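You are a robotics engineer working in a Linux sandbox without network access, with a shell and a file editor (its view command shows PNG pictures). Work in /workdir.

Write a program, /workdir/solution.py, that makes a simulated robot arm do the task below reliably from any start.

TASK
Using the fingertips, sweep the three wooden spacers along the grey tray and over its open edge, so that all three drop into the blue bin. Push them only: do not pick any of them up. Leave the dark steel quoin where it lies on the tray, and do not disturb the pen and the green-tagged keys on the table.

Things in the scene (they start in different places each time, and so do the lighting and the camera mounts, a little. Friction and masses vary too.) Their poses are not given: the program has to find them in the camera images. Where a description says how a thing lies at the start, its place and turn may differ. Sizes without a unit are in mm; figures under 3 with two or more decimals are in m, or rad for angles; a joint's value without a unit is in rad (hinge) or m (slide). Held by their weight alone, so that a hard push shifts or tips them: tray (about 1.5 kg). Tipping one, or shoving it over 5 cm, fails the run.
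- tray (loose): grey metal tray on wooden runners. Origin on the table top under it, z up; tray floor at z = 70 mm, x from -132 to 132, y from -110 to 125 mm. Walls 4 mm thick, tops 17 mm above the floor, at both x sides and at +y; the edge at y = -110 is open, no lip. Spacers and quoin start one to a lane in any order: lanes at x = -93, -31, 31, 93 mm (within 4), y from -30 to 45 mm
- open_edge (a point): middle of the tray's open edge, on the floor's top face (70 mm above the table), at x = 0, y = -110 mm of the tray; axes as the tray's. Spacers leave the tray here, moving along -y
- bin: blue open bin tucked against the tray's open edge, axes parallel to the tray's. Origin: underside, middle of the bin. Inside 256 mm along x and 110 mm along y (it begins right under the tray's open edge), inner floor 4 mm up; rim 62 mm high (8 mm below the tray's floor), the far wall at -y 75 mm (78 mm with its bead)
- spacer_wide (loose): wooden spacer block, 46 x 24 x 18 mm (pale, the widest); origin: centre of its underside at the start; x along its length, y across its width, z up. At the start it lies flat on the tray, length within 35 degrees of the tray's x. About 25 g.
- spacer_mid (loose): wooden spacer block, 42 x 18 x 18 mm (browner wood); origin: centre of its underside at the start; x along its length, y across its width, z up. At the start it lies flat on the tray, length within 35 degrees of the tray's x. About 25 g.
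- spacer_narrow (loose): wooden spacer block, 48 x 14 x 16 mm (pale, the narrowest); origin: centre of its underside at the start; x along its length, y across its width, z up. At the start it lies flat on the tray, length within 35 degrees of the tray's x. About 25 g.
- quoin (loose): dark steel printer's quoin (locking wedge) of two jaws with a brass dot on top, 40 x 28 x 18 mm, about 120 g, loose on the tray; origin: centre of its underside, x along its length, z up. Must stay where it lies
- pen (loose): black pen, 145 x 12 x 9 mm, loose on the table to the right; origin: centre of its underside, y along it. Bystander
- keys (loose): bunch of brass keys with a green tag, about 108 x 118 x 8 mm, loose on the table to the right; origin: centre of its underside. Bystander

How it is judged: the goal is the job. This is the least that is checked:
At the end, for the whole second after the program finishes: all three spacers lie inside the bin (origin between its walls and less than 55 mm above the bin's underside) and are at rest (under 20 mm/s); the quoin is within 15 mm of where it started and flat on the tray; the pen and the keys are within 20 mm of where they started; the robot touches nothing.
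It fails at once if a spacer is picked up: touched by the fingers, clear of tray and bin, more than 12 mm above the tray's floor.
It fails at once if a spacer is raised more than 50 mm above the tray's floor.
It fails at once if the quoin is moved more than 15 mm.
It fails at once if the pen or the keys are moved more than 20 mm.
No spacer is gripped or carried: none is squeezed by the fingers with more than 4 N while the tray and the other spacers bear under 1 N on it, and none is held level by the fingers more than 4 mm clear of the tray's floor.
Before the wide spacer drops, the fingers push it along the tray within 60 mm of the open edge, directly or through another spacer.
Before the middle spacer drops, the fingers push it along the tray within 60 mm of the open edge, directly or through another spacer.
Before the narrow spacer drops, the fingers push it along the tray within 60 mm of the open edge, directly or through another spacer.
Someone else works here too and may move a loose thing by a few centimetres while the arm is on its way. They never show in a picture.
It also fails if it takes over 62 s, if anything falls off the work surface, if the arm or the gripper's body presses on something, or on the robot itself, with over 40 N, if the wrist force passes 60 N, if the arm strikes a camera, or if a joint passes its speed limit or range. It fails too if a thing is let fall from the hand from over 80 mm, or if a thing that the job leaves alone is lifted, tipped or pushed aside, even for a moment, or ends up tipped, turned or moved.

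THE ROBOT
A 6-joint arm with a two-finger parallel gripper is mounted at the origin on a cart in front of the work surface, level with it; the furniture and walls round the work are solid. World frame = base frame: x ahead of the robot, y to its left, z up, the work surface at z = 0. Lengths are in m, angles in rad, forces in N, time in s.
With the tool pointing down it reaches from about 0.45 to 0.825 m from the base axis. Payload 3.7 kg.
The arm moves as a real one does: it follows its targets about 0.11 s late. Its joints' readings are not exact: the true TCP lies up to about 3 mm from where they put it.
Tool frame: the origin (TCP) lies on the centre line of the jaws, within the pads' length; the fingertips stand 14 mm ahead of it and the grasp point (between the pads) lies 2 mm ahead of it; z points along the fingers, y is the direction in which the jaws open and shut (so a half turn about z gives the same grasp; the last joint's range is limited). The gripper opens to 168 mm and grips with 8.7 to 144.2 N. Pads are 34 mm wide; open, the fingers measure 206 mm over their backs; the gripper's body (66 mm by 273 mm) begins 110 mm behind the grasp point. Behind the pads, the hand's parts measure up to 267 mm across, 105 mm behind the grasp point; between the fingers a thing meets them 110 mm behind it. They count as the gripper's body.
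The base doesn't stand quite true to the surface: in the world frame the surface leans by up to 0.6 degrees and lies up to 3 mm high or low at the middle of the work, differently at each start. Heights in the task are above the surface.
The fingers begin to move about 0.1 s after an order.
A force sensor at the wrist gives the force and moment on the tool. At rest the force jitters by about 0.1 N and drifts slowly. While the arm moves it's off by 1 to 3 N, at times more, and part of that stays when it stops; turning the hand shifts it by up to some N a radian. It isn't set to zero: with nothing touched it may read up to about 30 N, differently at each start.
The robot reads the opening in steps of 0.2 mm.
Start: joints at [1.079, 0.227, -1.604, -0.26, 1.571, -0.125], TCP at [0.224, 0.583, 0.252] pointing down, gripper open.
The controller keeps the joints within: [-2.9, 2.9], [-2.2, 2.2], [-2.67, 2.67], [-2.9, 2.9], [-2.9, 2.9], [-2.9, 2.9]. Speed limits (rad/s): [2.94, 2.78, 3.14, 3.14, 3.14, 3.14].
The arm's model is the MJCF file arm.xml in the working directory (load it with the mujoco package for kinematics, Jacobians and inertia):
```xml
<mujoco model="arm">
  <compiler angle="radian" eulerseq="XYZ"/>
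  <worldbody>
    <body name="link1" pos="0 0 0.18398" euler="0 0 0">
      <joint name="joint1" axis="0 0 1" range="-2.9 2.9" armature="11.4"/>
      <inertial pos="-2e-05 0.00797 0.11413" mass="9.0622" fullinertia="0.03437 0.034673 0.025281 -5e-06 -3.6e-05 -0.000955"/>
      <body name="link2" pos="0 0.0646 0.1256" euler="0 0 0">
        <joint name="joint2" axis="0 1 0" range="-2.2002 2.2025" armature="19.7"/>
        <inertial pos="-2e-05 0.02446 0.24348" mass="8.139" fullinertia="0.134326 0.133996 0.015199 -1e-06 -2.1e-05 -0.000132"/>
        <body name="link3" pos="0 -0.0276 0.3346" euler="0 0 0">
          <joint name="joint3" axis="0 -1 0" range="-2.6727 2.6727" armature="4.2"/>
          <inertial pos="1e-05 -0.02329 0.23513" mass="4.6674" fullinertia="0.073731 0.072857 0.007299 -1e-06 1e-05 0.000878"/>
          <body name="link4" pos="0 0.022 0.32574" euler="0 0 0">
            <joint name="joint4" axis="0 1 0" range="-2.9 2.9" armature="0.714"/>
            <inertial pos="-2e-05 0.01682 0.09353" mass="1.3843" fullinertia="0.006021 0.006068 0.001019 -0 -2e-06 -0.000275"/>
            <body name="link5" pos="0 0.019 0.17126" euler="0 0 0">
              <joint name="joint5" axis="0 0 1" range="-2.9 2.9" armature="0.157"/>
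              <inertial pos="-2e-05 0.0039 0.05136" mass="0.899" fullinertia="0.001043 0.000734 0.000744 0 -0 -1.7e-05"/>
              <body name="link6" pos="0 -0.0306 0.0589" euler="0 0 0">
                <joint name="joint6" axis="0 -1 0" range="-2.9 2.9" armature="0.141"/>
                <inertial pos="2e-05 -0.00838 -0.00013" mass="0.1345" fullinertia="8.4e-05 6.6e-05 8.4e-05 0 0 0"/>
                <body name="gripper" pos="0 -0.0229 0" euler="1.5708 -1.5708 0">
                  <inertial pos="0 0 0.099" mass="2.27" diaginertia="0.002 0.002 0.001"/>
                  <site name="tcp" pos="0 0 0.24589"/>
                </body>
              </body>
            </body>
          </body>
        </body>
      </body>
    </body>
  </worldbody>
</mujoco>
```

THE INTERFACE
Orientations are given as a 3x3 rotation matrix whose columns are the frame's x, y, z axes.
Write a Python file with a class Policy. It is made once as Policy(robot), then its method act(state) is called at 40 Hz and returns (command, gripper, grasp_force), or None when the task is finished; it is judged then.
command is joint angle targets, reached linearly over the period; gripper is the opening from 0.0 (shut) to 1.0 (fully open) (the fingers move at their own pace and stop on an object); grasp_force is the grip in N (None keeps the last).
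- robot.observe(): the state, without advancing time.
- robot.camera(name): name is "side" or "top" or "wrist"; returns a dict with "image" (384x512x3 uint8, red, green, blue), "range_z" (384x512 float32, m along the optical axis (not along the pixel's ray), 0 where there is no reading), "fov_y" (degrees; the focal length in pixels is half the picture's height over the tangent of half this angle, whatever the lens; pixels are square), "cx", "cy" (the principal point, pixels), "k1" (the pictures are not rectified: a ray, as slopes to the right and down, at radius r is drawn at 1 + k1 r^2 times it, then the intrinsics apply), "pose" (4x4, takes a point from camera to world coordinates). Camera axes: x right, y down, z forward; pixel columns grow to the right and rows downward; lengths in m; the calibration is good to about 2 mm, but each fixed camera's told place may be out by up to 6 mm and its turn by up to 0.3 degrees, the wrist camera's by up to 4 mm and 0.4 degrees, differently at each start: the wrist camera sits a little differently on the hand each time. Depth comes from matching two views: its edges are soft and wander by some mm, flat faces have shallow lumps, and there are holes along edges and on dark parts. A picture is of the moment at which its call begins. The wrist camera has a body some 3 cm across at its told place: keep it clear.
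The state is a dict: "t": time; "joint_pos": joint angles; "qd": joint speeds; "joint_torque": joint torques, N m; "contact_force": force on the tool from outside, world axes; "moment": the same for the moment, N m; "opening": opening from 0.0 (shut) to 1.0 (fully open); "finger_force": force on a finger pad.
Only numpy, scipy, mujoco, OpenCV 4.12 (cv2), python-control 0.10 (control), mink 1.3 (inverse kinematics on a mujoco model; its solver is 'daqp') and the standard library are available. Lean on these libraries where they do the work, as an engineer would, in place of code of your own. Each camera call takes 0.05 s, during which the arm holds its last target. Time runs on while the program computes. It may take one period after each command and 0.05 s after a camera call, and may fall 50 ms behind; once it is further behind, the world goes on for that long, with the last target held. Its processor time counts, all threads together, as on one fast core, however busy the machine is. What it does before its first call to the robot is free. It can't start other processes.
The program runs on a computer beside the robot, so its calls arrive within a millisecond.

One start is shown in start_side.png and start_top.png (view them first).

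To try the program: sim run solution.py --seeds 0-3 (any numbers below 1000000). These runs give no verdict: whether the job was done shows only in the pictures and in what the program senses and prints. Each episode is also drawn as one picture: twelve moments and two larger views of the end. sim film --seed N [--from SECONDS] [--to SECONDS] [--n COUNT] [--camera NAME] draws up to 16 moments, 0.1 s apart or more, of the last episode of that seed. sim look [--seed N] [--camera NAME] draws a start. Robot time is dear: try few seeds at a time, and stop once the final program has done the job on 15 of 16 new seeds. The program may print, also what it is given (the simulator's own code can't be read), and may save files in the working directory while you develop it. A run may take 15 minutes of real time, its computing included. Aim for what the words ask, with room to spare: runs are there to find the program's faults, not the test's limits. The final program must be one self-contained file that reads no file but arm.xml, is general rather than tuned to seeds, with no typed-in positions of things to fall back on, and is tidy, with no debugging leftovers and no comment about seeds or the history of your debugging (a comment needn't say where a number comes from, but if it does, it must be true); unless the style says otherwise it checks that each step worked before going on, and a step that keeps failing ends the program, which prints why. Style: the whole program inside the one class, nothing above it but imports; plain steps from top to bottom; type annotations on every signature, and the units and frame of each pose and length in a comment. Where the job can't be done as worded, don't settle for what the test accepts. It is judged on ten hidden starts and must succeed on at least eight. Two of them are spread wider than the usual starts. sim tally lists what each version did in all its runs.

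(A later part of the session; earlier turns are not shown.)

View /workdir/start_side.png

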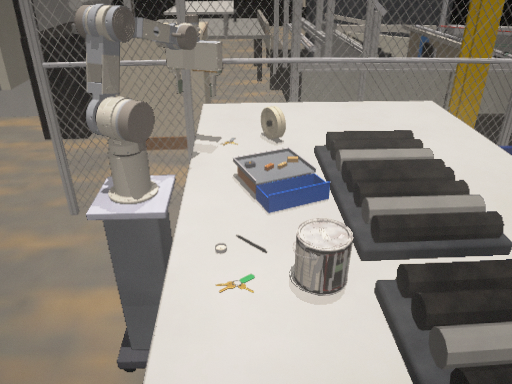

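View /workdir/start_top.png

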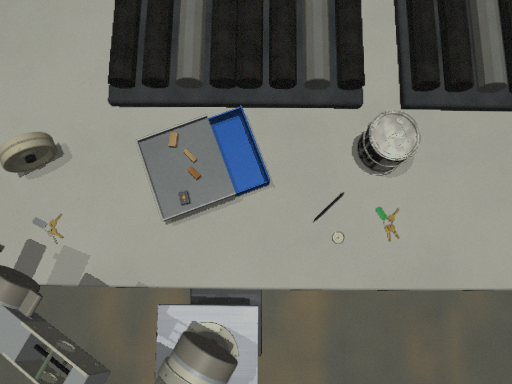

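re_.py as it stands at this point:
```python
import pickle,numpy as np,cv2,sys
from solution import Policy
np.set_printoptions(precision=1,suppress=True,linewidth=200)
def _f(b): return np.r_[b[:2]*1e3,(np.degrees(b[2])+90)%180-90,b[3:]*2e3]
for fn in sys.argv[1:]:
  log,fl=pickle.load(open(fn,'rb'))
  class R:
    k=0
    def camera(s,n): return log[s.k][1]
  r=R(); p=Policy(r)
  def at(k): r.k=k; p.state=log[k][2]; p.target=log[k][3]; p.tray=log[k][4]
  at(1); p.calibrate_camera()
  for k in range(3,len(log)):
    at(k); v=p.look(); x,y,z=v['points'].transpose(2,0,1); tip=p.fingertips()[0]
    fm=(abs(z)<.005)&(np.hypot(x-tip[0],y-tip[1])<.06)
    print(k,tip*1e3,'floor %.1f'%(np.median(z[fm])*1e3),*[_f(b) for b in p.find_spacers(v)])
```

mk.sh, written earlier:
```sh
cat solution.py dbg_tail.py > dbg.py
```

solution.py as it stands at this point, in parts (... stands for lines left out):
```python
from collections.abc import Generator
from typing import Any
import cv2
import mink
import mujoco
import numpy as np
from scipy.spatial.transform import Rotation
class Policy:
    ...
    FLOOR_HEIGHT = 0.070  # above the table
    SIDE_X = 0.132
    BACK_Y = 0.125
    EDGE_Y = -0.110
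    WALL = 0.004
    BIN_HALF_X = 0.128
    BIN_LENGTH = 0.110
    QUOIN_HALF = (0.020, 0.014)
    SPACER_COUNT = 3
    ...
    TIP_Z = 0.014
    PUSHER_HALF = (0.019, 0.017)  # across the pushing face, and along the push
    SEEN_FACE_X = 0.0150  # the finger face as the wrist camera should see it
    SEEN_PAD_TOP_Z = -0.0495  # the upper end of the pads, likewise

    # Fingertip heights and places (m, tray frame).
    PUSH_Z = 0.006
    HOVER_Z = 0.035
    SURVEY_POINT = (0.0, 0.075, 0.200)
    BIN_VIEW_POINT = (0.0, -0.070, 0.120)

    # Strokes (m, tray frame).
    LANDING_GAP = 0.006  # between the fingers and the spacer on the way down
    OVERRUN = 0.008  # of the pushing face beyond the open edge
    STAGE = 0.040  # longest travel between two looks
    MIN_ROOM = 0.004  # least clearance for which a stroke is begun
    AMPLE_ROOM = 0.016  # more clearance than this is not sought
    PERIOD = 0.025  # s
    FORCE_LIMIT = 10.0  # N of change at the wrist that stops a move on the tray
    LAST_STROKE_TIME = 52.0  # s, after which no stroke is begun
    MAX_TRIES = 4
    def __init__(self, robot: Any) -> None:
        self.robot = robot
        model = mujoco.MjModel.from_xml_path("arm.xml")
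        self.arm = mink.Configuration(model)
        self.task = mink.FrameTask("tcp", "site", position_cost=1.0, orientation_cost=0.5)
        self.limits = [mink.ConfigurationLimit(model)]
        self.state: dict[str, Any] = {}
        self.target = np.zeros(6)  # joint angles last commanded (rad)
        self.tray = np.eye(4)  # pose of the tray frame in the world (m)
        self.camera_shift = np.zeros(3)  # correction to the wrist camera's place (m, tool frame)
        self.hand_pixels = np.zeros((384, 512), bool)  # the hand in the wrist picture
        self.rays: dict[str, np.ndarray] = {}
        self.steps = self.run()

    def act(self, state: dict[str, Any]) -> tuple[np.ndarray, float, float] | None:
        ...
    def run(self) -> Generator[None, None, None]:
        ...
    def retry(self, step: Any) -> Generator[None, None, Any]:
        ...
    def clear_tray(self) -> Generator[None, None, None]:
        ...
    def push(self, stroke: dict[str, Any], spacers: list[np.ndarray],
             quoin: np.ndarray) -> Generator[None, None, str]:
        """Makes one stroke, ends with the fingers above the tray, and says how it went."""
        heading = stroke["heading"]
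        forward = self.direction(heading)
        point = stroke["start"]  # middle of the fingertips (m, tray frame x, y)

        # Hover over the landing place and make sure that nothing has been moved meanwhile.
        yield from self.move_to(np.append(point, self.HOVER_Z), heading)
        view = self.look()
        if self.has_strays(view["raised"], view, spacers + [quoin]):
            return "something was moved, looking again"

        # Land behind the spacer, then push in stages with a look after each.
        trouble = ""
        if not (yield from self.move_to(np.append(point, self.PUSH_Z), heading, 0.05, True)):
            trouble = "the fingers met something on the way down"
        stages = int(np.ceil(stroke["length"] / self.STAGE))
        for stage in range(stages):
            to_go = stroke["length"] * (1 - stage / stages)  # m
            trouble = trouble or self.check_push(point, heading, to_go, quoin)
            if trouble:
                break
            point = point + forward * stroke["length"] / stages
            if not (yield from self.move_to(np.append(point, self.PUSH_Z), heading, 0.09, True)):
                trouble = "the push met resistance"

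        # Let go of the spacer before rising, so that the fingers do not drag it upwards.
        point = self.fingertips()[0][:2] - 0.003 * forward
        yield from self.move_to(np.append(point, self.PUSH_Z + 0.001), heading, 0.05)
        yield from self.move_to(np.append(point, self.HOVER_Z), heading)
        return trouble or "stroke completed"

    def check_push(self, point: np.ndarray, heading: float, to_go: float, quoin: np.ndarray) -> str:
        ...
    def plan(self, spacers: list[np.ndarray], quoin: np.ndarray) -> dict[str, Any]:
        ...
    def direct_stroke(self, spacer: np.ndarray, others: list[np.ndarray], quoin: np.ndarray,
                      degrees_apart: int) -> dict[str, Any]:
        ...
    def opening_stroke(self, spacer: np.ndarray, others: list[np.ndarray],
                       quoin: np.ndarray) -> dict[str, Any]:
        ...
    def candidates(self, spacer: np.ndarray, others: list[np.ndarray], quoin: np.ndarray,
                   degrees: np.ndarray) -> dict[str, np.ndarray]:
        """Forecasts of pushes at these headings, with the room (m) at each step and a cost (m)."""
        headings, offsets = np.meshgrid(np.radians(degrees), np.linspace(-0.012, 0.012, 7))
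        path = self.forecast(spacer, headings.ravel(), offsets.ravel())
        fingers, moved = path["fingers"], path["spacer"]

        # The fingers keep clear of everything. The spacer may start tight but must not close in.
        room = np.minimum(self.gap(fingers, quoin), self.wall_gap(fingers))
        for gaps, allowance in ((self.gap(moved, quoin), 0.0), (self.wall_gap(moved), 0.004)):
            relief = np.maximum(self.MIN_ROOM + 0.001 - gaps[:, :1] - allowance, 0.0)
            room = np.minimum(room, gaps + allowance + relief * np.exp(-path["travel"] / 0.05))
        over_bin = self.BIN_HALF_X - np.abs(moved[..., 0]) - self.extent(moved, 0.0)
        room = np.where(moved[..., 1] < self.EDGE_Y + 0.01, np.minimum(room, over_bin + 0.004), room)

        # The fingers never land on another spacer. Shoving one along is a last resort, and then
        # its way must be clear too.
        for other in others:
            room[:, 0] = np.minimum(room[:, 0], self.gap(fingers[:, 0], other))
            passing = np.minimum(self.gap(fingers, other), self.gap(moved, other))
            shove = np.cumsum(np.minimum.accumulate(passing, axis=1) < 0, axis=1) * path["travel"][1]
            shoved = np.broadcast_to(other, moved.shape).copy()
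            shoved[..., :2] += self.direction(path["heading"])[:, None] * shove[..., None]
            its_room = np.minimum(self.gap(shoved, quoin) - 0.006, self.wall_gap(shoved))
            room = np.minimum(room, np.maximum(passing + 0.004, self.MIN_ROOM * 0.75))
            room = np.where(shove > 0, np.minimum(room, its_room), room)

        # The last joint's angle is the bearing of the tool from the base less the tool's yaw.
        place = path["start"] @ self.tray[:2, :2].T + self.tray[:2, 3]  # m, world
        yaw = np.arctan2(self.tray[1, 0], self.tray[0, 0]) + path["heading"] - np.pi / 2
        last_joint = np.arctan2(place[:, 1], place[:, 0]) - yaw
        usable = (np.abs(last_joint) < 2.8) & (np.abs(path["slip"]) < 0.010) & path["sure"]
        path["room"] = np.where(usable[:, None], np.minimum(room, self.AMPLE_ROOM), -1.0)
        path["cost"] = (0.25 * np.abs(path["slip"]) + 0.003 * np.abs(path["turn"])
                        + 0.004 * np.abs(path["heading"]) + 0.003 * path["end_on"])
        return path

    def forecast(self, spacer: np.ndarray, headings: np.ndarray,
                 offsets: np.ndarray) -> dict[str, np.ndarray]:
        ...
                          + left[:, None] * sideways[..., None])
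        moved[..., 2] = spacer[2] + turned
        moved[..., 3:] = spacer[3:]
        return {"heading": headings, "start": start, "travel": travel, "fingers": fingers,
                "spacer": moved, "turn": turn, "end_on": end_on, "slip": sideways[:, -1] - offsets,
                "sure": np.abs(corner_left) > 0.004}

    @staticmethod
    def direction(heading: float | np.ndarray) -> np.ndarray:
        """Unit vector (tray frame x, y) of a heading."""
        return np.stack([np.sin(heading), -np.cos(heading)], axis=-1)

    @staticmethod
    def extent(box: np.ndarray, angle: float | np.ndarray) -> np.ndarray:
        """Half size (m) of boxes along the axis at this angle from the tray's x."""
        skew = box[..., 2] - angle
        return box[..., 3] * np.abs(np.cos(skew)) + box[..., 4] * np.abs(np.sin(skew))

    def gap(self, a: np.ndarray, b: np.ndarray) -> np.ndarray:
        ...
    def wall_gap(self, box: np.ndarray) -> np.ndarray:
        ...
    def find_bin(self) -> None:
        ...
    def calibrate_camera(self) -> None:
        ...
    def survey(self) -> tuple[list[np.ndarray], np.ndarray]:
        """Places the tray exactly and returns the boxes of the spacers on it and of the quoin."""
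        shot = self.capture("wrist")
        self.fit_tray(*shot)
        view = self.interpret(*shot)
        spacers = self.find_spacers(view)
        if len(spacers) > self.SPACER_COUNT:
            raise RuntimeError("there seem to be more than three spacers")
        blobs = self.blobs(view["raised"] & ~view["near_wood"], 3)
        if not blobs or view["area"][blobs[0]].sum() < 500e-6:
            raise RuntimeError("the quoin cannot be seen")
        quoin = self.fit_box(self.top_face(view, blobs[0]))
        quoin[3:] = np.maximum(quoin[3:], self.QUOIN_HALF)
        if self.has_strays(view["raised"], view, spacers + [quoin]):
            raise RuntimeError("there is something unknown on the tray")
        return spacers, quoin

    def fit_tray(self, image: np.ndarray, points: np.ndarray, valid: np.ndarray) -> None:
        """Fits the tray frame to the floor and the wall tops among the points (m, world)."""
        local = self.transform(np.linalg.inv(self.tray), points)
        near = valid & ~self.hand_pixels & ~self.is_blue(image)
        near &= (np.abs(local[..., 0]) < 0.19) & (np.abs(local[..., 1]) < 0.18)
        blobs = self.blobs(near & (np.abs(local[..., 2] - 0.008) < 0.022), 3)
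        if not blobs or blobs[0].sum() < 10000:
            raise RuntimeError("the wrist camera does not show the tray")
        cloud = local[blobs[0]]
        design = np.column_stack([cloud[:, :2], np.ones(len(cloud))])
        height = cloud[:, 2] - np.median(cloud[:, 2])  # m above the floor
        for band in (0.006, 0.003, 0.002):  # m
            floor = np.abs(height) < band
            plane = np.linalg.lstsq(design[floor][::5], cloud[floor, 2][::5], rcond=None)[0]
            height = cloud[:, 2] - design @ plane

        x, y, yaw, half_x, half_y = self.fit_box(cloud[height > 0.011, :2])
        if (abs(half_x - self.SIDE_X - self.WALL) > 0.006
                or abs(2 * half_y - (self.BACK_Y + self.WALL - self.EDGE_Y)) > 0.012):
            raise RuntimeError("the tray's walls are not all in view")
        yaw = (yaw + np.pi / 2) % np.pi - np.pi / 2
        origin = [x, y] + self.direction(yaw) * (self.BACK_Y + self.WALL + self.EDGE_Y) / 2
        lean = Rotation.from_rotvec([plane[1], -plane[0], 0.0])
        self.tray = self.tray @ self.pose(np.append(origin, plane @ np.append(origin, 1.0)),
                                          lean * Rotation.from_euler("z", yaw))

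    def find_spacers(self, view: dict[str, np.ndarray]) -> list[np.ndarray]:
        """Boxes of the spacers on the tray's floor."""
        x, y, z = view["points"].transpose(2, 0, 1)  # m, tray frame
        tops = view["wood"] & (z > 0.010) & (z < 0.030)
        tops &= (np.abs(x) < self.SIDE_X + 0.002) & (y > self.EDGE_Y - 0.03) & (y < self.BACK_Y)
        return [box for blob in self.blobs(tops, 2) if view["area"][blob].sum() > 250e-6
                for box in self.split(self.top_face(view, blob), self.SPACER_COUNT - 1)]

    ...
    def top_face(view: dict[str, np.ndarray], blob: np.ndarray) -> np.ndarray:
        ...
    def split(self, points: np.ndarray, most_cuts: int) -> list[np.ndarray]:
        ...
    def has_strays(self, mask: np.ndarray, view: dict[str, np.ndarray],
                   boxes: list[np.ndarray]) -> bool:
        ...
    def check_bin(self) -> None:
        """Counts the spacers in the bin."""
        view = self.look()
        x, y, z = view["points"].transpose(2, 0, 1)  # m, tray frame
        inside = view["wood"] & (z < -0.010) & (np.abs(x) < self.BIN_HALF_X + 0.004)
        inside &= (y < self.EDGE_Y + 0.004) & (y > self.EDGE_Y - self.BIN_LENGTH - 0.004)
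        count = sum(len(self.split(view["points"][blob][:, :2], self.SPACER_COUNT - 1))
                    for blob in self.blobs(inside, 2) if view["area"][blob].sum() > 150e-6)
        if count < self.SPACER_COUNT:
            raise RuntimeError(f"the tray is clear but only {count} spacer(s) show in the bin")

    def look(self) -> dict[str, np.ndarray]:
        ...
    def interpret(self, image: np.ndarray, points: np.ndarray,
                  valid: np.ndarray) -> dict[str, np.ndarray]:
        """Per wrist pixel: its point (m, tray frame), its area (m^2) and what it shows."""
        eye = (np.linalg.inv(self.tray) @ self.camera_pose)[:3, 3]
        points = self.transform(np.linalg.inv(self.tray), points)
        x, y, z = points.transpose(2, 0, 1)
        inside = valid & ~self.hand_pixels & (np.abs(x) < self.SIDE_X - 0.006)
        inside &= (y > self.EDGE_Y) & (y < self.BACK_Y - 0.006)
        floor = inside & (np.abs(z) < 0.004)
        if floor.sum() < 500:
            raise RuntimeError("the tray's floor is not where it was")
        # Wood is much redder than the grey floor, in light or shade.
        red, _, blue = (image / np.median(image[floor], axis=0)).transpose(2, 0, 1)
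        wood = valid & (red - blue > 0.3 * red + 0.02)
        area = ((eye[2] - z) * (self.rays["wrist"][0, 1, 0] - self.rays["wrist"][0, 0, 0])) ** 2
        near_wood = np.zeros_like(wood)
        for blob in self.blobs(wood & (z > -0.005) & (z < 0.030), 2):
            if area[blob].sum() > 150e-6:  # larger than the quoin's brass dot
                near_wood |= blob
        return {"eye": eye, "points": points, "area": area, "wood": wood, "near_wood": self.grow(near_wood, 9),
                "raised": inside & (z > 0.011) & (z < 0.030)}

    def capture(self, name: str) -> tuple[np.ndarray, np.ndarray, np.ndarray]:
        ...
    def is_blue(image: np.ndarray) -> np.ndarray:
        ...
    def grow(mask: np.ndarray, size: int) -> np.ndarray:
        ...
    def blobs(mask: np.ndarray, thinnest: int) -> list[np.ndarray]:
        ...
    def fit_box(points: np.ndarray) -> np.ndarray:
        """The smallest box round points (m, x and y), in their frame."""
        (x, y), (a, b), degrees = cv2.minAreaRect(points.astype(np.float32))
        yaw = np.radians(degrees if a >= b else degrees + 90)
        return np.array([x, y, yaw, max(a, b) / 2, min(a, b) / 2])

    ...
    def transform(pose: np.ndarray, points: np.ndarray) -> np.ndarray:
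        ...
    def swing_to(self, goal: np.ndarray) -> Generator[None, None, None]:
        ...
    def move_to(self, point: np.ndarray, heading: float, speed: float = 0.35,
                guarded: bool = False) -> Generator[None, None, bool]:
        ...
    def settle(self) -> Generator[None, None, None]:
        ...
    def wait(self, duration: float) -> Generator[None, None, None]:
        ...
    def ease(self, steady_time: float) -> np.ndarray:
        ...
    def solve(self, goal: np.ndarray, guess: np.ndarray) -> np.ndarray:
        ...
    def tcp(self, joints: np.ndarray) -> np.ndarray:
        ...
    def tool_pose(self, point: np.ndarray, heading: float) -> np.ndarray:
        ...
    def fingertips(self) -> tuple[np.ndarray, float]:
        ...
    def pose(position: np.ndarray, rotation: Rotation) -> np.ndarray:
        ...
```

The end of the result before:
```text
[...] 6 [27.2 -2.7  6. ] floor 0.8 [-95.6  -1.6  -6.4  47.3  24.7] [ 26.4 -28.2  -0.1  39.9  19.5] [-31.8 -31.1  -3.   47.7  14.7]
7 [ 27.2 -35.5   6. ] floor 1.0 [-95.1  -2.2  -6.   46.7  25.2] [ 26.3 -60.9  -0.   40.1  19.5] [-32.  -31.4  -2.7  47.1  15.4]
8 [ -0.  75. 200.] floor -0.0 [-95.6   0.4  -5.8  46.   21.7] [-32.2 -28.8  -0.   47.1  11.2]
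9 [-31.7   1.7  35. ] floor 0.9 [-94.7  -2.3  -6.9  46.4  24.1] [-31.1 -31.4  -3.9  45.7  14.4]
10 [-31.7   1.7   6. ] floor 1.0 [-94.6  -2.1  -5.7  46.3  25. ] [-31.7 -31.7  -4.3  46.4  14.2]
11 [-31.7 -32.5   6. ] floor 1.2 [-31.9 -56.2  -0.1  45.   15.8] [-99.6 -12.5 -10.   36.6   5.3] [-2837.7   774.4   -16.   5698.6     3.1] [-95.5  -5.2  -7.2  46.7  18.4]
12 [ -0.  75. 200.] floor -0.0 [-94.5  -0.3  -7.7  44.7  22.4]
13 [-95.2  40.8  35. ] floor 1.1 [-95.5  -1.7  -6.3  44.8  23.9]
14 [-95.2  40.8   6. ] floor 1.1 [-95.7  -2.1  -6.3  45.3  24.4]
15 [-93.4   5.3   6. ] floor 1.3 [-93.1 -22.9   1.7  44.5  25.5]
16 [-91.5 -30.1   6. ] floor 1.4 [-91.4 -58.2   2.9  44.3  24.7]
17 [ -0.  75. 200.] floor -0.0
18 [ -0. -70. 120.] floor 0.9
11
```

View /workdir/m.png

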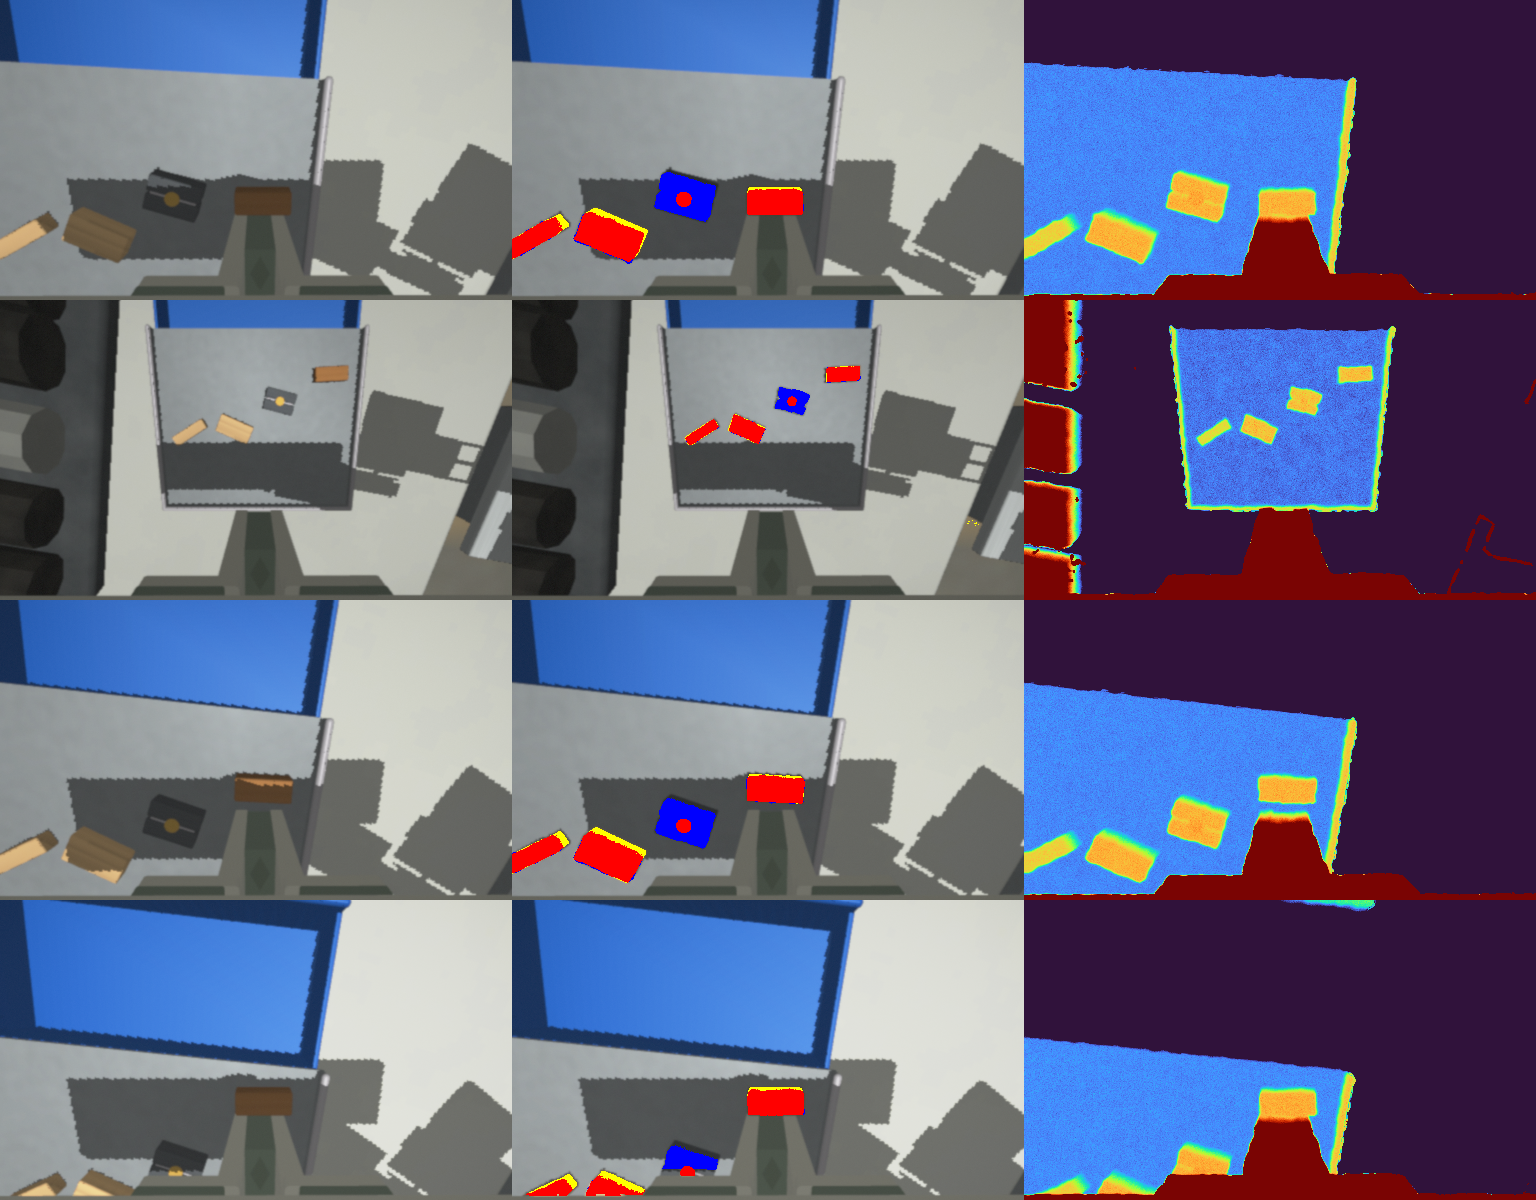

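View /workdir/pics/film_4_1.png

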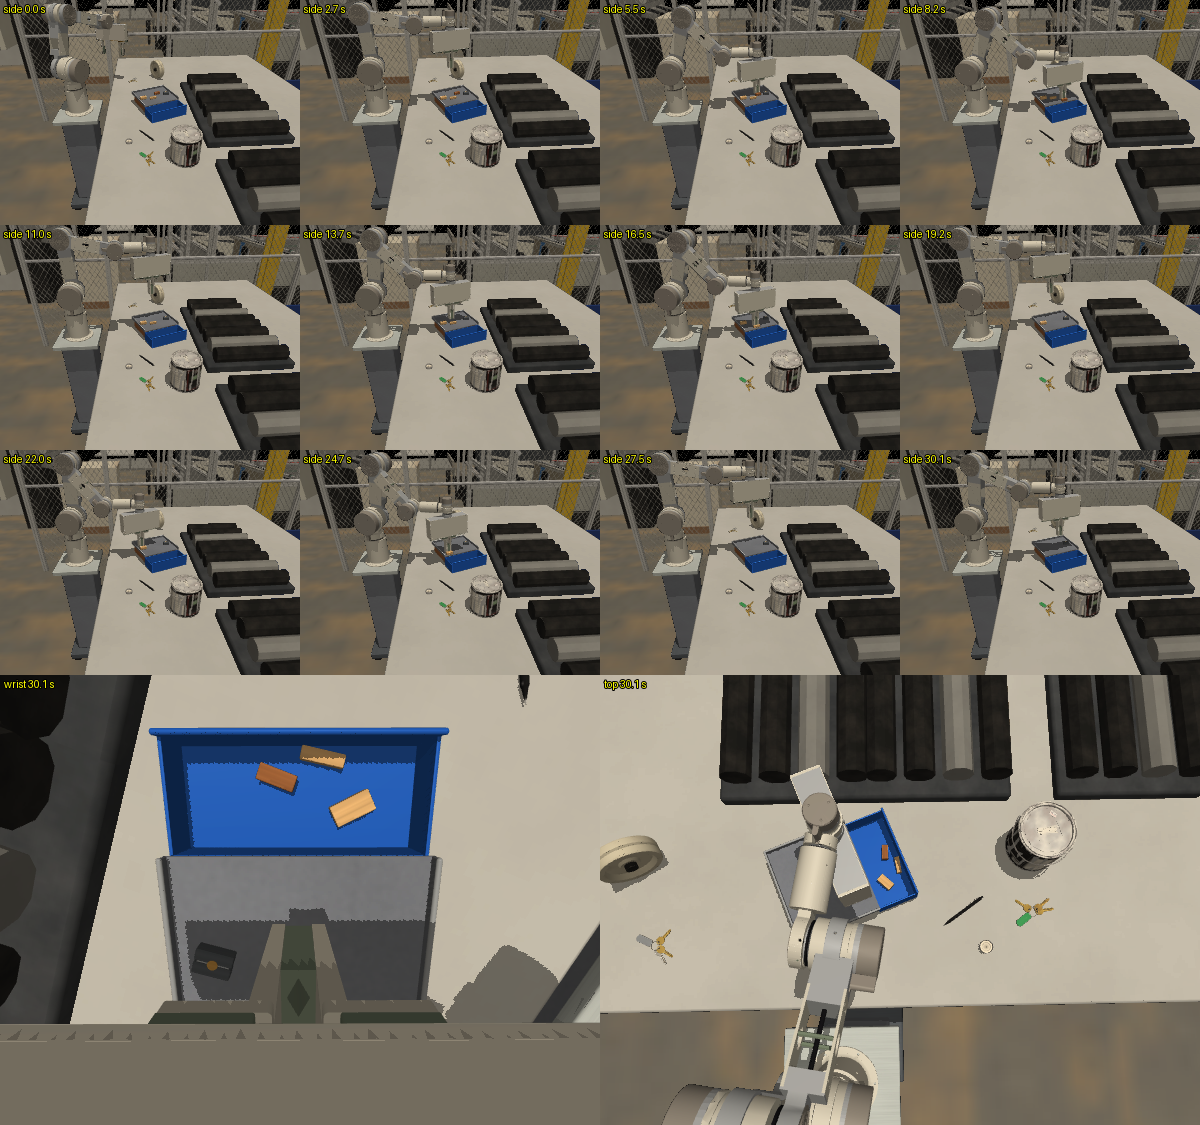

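```bash
cd /workdir; cat > ed.py <<'E'
s=open('solution.py').read()
def rep(a,b):
    global s
    assert s.count(a)==1,a
    s=s.replace(a,b)
def between(a,b,new):
    global s
    i=s.index(a); j=s.index(b,i); s=s[:i]+new+s[j:]
def save(): open('solution.py','w').write(s)
E
python - <<'E'
from ed import *
between('        (x, y), (a, b), degrees = cv2.min','    @staticmethod\n    def transform','''        unit = 1e-4  # m; on whole numbers OpenCV's convex hull is exact
        (x, y), (a, b), degrees = cv2.minAreaRect(np.round(points / unit).astype(np.int32))
        yaw = np.radians(degrees if a >= b else degrees + 90)
        return np.array([x * unit, y * unit, yaw, max(a, b) * unit / 2, min(a, b) * unit / 2])

''')
rep('''        return [box for blob in self.blobs(tops, 2) if''','''        border = np.array([0.0, 0.0, 0.0, 0.001, 0.001])  # m lost to the soft edges of the depth
        return [box + border for blob in self.blobs(tops, 2) if''')
rep('''        if (abs(half_x - self.SIDE_X - self.WALL) > 0.006
                or abs(2 * half_y - (self.BACK_Y + self.WALL - self.EDGE_Y)) > 0.012):
''','''        if abs(half_x - self.SIDE_X - self.WALL) > 0.006 or not 0.09 < half_y < 0.126:
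''')
rep('''self.direction(yaw) * (self.BACK_Y + self.WALL + self.EDGE_Y) / 2''','''self.direction(yaw) * (self.BACK_Y + self.WALL - half_y)''')
rep("SURVEY_POINT = (0.0, 0.075, 0.200)","SURVEY_POINT = (0.0, 0.075, 0.210)")
rep('''        view = self.interpret(*shot)
''','''        view = self.interpret(*shot)
        self.fit_bin(view)
''')
rep('''    def find_spacers(''','''    def fit_bin(self, view: dict[str, np.ndarray]) -> None:
        """Finds where the bin lies along the open edge, should the tray have been shifted."""
        x, y, z = view["points"].transpose(2, 0, 1)  # m, tray frame
        rim = view["blue"] & (np.abs(z + 0.012) < 0.008) & (np.abs(x) < 0.2) & (y < self.EDGE_Y)
        if rim.sum() > 20:
            left, right = np.quantile(x[rim], [0.1, 0.9])
            if abs((right - left) / 2 - self.BIN_HALF_X) < 0.008:
                self.bin_x = (left + right) / 2

    def find_spacers(''')
rep('''        self.camera_shift = np.zeros(3)''','''        self.bin_x = 0.0  # middle of the bin (m, tray frame)
        self.camera_pose = np.eye(4)  # of the last picture taken (m, world)
        self.camera_shift = np.zeros(3)''')
rep("np.abs(moved[..., 0]) - self.extent(moved, 0.0)\n        room = np.where","np.abs(moved[..., 0] - self.bin_x) - self.extent(moved, 0.0)\n        room = np.where")
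rep('''        inside = view["wood"] & (z < -0.010) & (np.abs(x) < self.BIN_HALF_X + 0.004)
''','''        inside = view["wood"] & (z < -0.010) & (np.abs(x - self.bin_x) < self.BIN_HALF_X + 0.004)
''')
rep('''"wood": wood, "near_wood": self.grow(near_wood, 9),
                "raised"''','''"wood": wood,
                "near_wood": self.grow(near_wood, 9), "blue": valid & self.is_blue(image),
                "raised"''')
rep('''            if not (yield from self.move_to(np.append(point, self.PUSH_Z), heading, 0.09, True)):''','''            speed = 0.09 if stage < stages - 1 else 0.06  # m/s; gently over the edge
            if not (yield from self.move_to(np.append(point, self.PUSH_Z), heading, speed, True)):''')
save()
E
sed -i "s/'Q',_f(q)/'bin %.1f'%(s.bin_x*1e3),'Q',_f(q)/" dbg_tail.py
python re_.py d/run_1.pkl d/run_2.pkl | grep -E '^(10|11) '; sh mk.sh; sim run dbg.py --seeds 2-5
```

```text
10 [-91.2 -62.2   6. ] floor 1.2 [-92.4 -87.6   6.1  42.5  21.3] [28.5 -1.7  5.9 46.2 12.2] [-148.   -83.9   23.1  414.6    2.9] [41.9 -6.2 28.2 16.2  7.9]
10 [-31.7   1.7   6. ] floor 1.0 [-94.6  -2.1  -5.8  48.3  27. ] [-31.7 -31.7  -4.2  48.4  16.2]
11 [-31.7 -32.5   6. ] floor 1.2 [-31.9 -56.2   0.   47.   17.8] [-99.6 -12.5 -10.1  38.6   7.3] [-2837.7   774.4   -16.   5700.6     5.1] [-95.5  -5.2  -7.1  48.8  20.4]
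seed 2: ran (32.37 s, 0.23 s of it while the program computed)
  peaks (forces smoothed over 0.04 s; joint_speed as a share of its limit): {'wrist_N': 4.75, 'joint_speed': 0.44}
  printed:
    shift [ 1.6 -1.3 -1.4]
    t 2.8 tray [532.7  55.6  70.1] -3.1 bin 0.0 Q [-92.5  21.1 -19.8  40.   28. ] S [-32.2  16.4 -32.2  44.4  25.6] [ 29.4  17.6 -23.9  42.1  18.5] [95.7 18.8  7.2 48.3 13.5]
      plan [93.5 52.9] hd -3 len 154 room 15.5
         [96.9 16.8  9.4 48.2 16.5] off -5.3 slip 3.0 gap 5.7
         [94.4 -9.2 -4.8 47.3 18. ] off -4.2 slip 4.5 gap -3.3
         [ 92.6 -48.2  -3.1  48.6  17.2] off -4.4 slip 4.4 gap -1.6
         [ 90.5 -86.4  -3.1  47.2  18. ] off -4.2 slip 4.3 gap -2.4
    10.6 s: stroke completed
    t 12.1 tray [532.3  55.5  70.1] -3.0 bin 0.2 Q [-92.4  21.8 -24.2  40.1  28. ] S [-33.   17.2 -31.1  46.3  24.7] [ 30.3  17.5 -21.7  40.6  19.6]
      plan [36.3 56. ] hd -3 len 157 room 16.0
         [ 30.7  16.2 -23.8  42.9  20.2] off 3.5 slip 1.5 gap 6.0
         [33.  -8.8 -3.  41.8 21. ] off -0.1 slip 0.2 gap -2.0
         [ 30.7 -48.5  -3.   42.2  21.7] off 0.1 slip -0.1 gap -1.8
         [ 28.9 -87.5  -3.1  41.6  20.9] off -0.1 slip 0.2 gap -1.8
    19.3 s: stroke completed
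    t 20.9 tray [532.9  56.3  70. ] -3.3 bin 0.4 Q [-92.6  19.9 -18.   40.   28. ] S [-33.2  15.5 -31.1  46.4  25.5]
      plan [-20.6  58.8] hd -6 len 161 room 12.3
         [-33.   14.1 -28.6  46.6  26.5] off 7.6 slip -0.7 gap 7.5
         [-29.6  -1.9  -9.   46.7  27.3] off 2.6 slip -1.8 gap -2.7
         [-32.3 -33.5  -6.   46.9  27.1] off 1.9 slip -1.9 gap -1.8
         [-35.4 -65.6  -6.   46.7  27.1] off 1.6 slip -1.6 gap -1.8
    28.4 s: stroke completed
    t 30.0 tray [532.4  56.7  70.1] -3.1 bin 0.3 Q [-91.9  20.6 -22.8  40.8  28. ] S
    Done: the tray is clear and all three spacers are in the bin.
    d/run_5.pkl
seed 3: ran (30.8 s, 0.07 s of it while the program computed)
  peaks (forces smoothed over 0.04 s; joint_speed as a share of its limit): {'wrist_N': 4.64, 'joint_speed': 0.44}
  printed:
    shift [-1.7 -0.6  1.2]
    t 2.5 tray [578.9  -4.6  68.1] 11.3 bin 0.7 Q [-28.9 -25.4 -16.9  40.   28. ] S [ 30.    9.7 -23.8  45.2  24.4] [-94.7  -1.1   0.   41.7  16.9] [90.6 15.3 31.9 48.1 13.8]
      plan [-94.7  30.4] hd 0 len 131 room 15.7
         [-96.7  -2.6   1.9  42.1  20.5] off 2.0 slip -2.3 gap 5.1
         [-97.5 -28.4  -0.2  41.8  21.2] off 2.8 slip -2.7 gap -1.7
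         [-97.8 -61.    0.   42.   20.5] off 3.0 slip -3.0 gap -1.5
    9.3 s: stroke completed
    t 10.9 tray [579.9  -5.9  68.1] 11.2 bin -0.8 Q [-29.8 -24.4 -13.5  40.   28.5] S [ 29.7  11.6 -23.2  44.3  24.6] [90.1 16.7 29.  48.5 13.5]
      plan [38.  52.3] hd -6 len 154 room 12.9
         [ 28.9   9.9 -23.5  46.6  26.2] off 4.7 slip 0.4 gap 6.5
         [ 30.3 -14.3  -6.   46.5  26.6] off 0.7 slip -0.7 gap -1.8
         [ 26.4 -52.8  -6.1  46.3  26.6] off 0.6 slip -0.6 gap -1.7
         [ 21.9 -91.2  -6.1  46.7  26.6] off 1.0 slip -1.0 gap -1.6
    17.9 s: stroke completed
    t 19.4 tray [579.5  -5.5  68.1] 11.6 bin -1.2 Q [-29.7 -24.3 -16.2  40.   28. ] S [90.1 16.1 30.8 48.3 13.6]
      plan [82.1 57.3] hd 0 len 158 room 16.0
         [90.2 13.8 31.6 48.8 15.9] off -8.0 slip 0.3 gap 6.9
         [86.2 -5.9  0.  48.  16.9] off -4.1 slip 4.1 gap -1.9
         [ 86.  -45.5   0.   48.1  16.9] off -3.8 slip 3.8 gap -1.8
         [ 85.7 -85.2   0.   47.5  16.9] off -3.5 slip 3.5 gap -1.7
    26.6 s: stroke completed
    t 28.4 tray [579.6  -3.8  68.1] 10.9 bin 0.1 Q [-29.9 -26.7 -13.6  40.   28. ] S
    Done: the tray is clear and all three spacers are in the bin.
    d/run_4.pkl
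seed 4: ran (31.11 s, 0.18 s of it while the program computed)
  peaks (forces smoothed over 0.04 s; joint_speed as a share of its limit): {'wrist_N': 4.73, 'joint_speed': 0.44}
  printed:
    shift [-2.1 -0.7 -3.8]
    t 2.8 tray [578.3  16.9  71.8] -3.0 bin 0.9 Q [96.9 36.2  5.6 40.  28. ] S [-27.7   8.  -22.3  45.3  24.8] [-91.4  -4.8  -0.2  41.5  16.7] [30.7 26.4 -9.2 46.6 14.9]
      plan [-91.4  26.6] hd 0 len 128 room 16.0
         [-92.7  -6.7  -1.2  42.6  19.7] off 1.3 slip -1.1 gap 6.0
         [-92.  -31.1   0.   42.   20.9] off 0.6 slip -0.6 gap -1.7
         [-92.1 -63.2   0.   42.   20.9] off 0.7 slip -0.7 gap -1.4
    9.6 s: stroke completed
    t 11.2 tray [579.1  18.6  71.7] -3.3 bin 0.5 Q [95.2 34.2 10.5 40.  28. ] S [-28.1   6.2 -21.6  44.9  24.9] [29.7 23.9 -9.3 45.2 13.9]
      plan [-28.1  49.1] hd 0 len 150 room 16.0
         [-29.2   4.5 -21.9  46.8  26.2] off 1.1 slip 5.5 gap 6.7
         [-23.2 -17.3   0.   47.   27. ] off -4.9 slip 4.9 gap -1.7
         [-22.8 -54.2   0.   46.4  27. ] off -5.3 slip 5.3 gap -2.3
    18.5 s: stroke completed
    t 20.1 tray [578.1  16.1  71.7] -2.8 bin 0.5 Q [96.2 36.8  7.2 40.  28. ] S [30.9 26.9 -9.5 46.2 14.1]
      plan [35.6 56.7] hd -9 len 160 room 16.0
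         [30.  24.7 -9.  47.8 16.1] off 0.5 slip -0.5 gap 7.5
         [26.2 -6.4 -9.1 47.6 17.3] off -0.6 slip 0.6 gap -1.8
         [ 20.4 -45.7  -9.   46.9  18. ] off -1.0 slip 1.0 gap -2.4
         [ 13.7 -85.2  -9.   47.7  18. ] off -0.6 slip 0.6 gap -2.4
    27.2 s: stroke completed
    t 28.7 tray [577.6  15.4  71.7] -3.0 bin 1.2 Q [96.3 37.1  6.2 40.  28. ] S
    Done: the tray is clear and all three spacers are in the bin.
    d/run_6.pkl
seed 5: ran (32.54 s, 0.27 s of it while the program computed)
  peaks (forces smoothed over 0.04 s; joint_speed as a share of its limit): {'wrist_N': 4.76, 'joint_speed': 0.44}
  printed:
    shift [-4.2 -2.  -2.4]
    t 3.0 tray [534.3 201.3  71.5] 2.5 bin 0.5 Q [ 30.8  39.7 -31.4  40.   28. ] S [ 91.7   3.5 -33.5  45.1  24.8] [-34.6  42.1 -16.7  40.9  19.1] [-96.6  -4.4  23.7  49.8  14.4]
      plan [-30.6  80.1] hd 0 len 181 room 16.0
         [-34.6  40.5 -19.1  42.6  19.9] off 3.9 slip 0.5 gap 6.2
         [-31.4  18.7   0.   42.4  21.5] off 0.8 slip -0.8 gap -2.6
         [-31.1 -17.6  -0.3  42.9  21.5] off 0.4 slip -0.3 gap -2.6
         [-30.7 -54.4   0.   42.2  22.3] off 0.1 slip -0.1 gap -2.4
    10.7 s: stroke completed
    t 12.3 tray [534.9 201.9  71.5] 2.6 bin -0.4 Q [ 29.8  38.8 -31.2  40.   28. ] S [ 90.9   3.7 -31.1  45.2  25.9] [-96.4  -4.2  24.3  49.3  14.6]
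      plan [95.5 47.8] hd -6 len 150 room 15.5
         [ 92.    2.3 -32.2  46.1  26.2] off -1.3 slip 9.5 gap 6.7
         [ 96.9 -18.4  -6.   47.3  27.7] off -8.3 slip 8.3 gap -2.6
         [ 93.1 -55.8  -6.1  47.7  27.6] off -8.5 slip 8.5 gap -2.5
    19.3 s: stroke completed
    t 20.8 tray [534.  200.   71.5] 2.6 bin 0.5 Q [ 30.7  41.  -28.   40.   28. ] S [-96.2  -2.7  23.5  48.6  14.3]
      plan [-95.6  33.1] hd 12 len 137 room 14.3
         [-95.8  -3.8  23.8  48.3  16.7] off 7.9 slip -10.1 gap 5.9
         [-92.6 -25.5  11.9  47.4  17.9] off 9.3 slip -9.3 gap -2.4
         [-85.6 -59.2  11.9  48.9  17.9] off 9.4 slip -9.4 gap -2.4
    28.0 s: stroke completed
    t 29.6 tray [534.2 202.3  71.6] 2.6 bin 0.2 Q [ 29.9  39.  -29.4  40.   28. ] S
    Done: the tray is clear and all three spacers are in the bin.
    d/run_7.pkl
seed 2 drawn, picture: /workdir/pics/film_8_2.png
seed 3 drawn, picture: /workdir/pics/film_8_3.png
seed 4 drawn, picture: /workdir/pics/film_8_4.png
seed 5 drawn, picture: /workdir/pics/film_8_5.png
4 run
```

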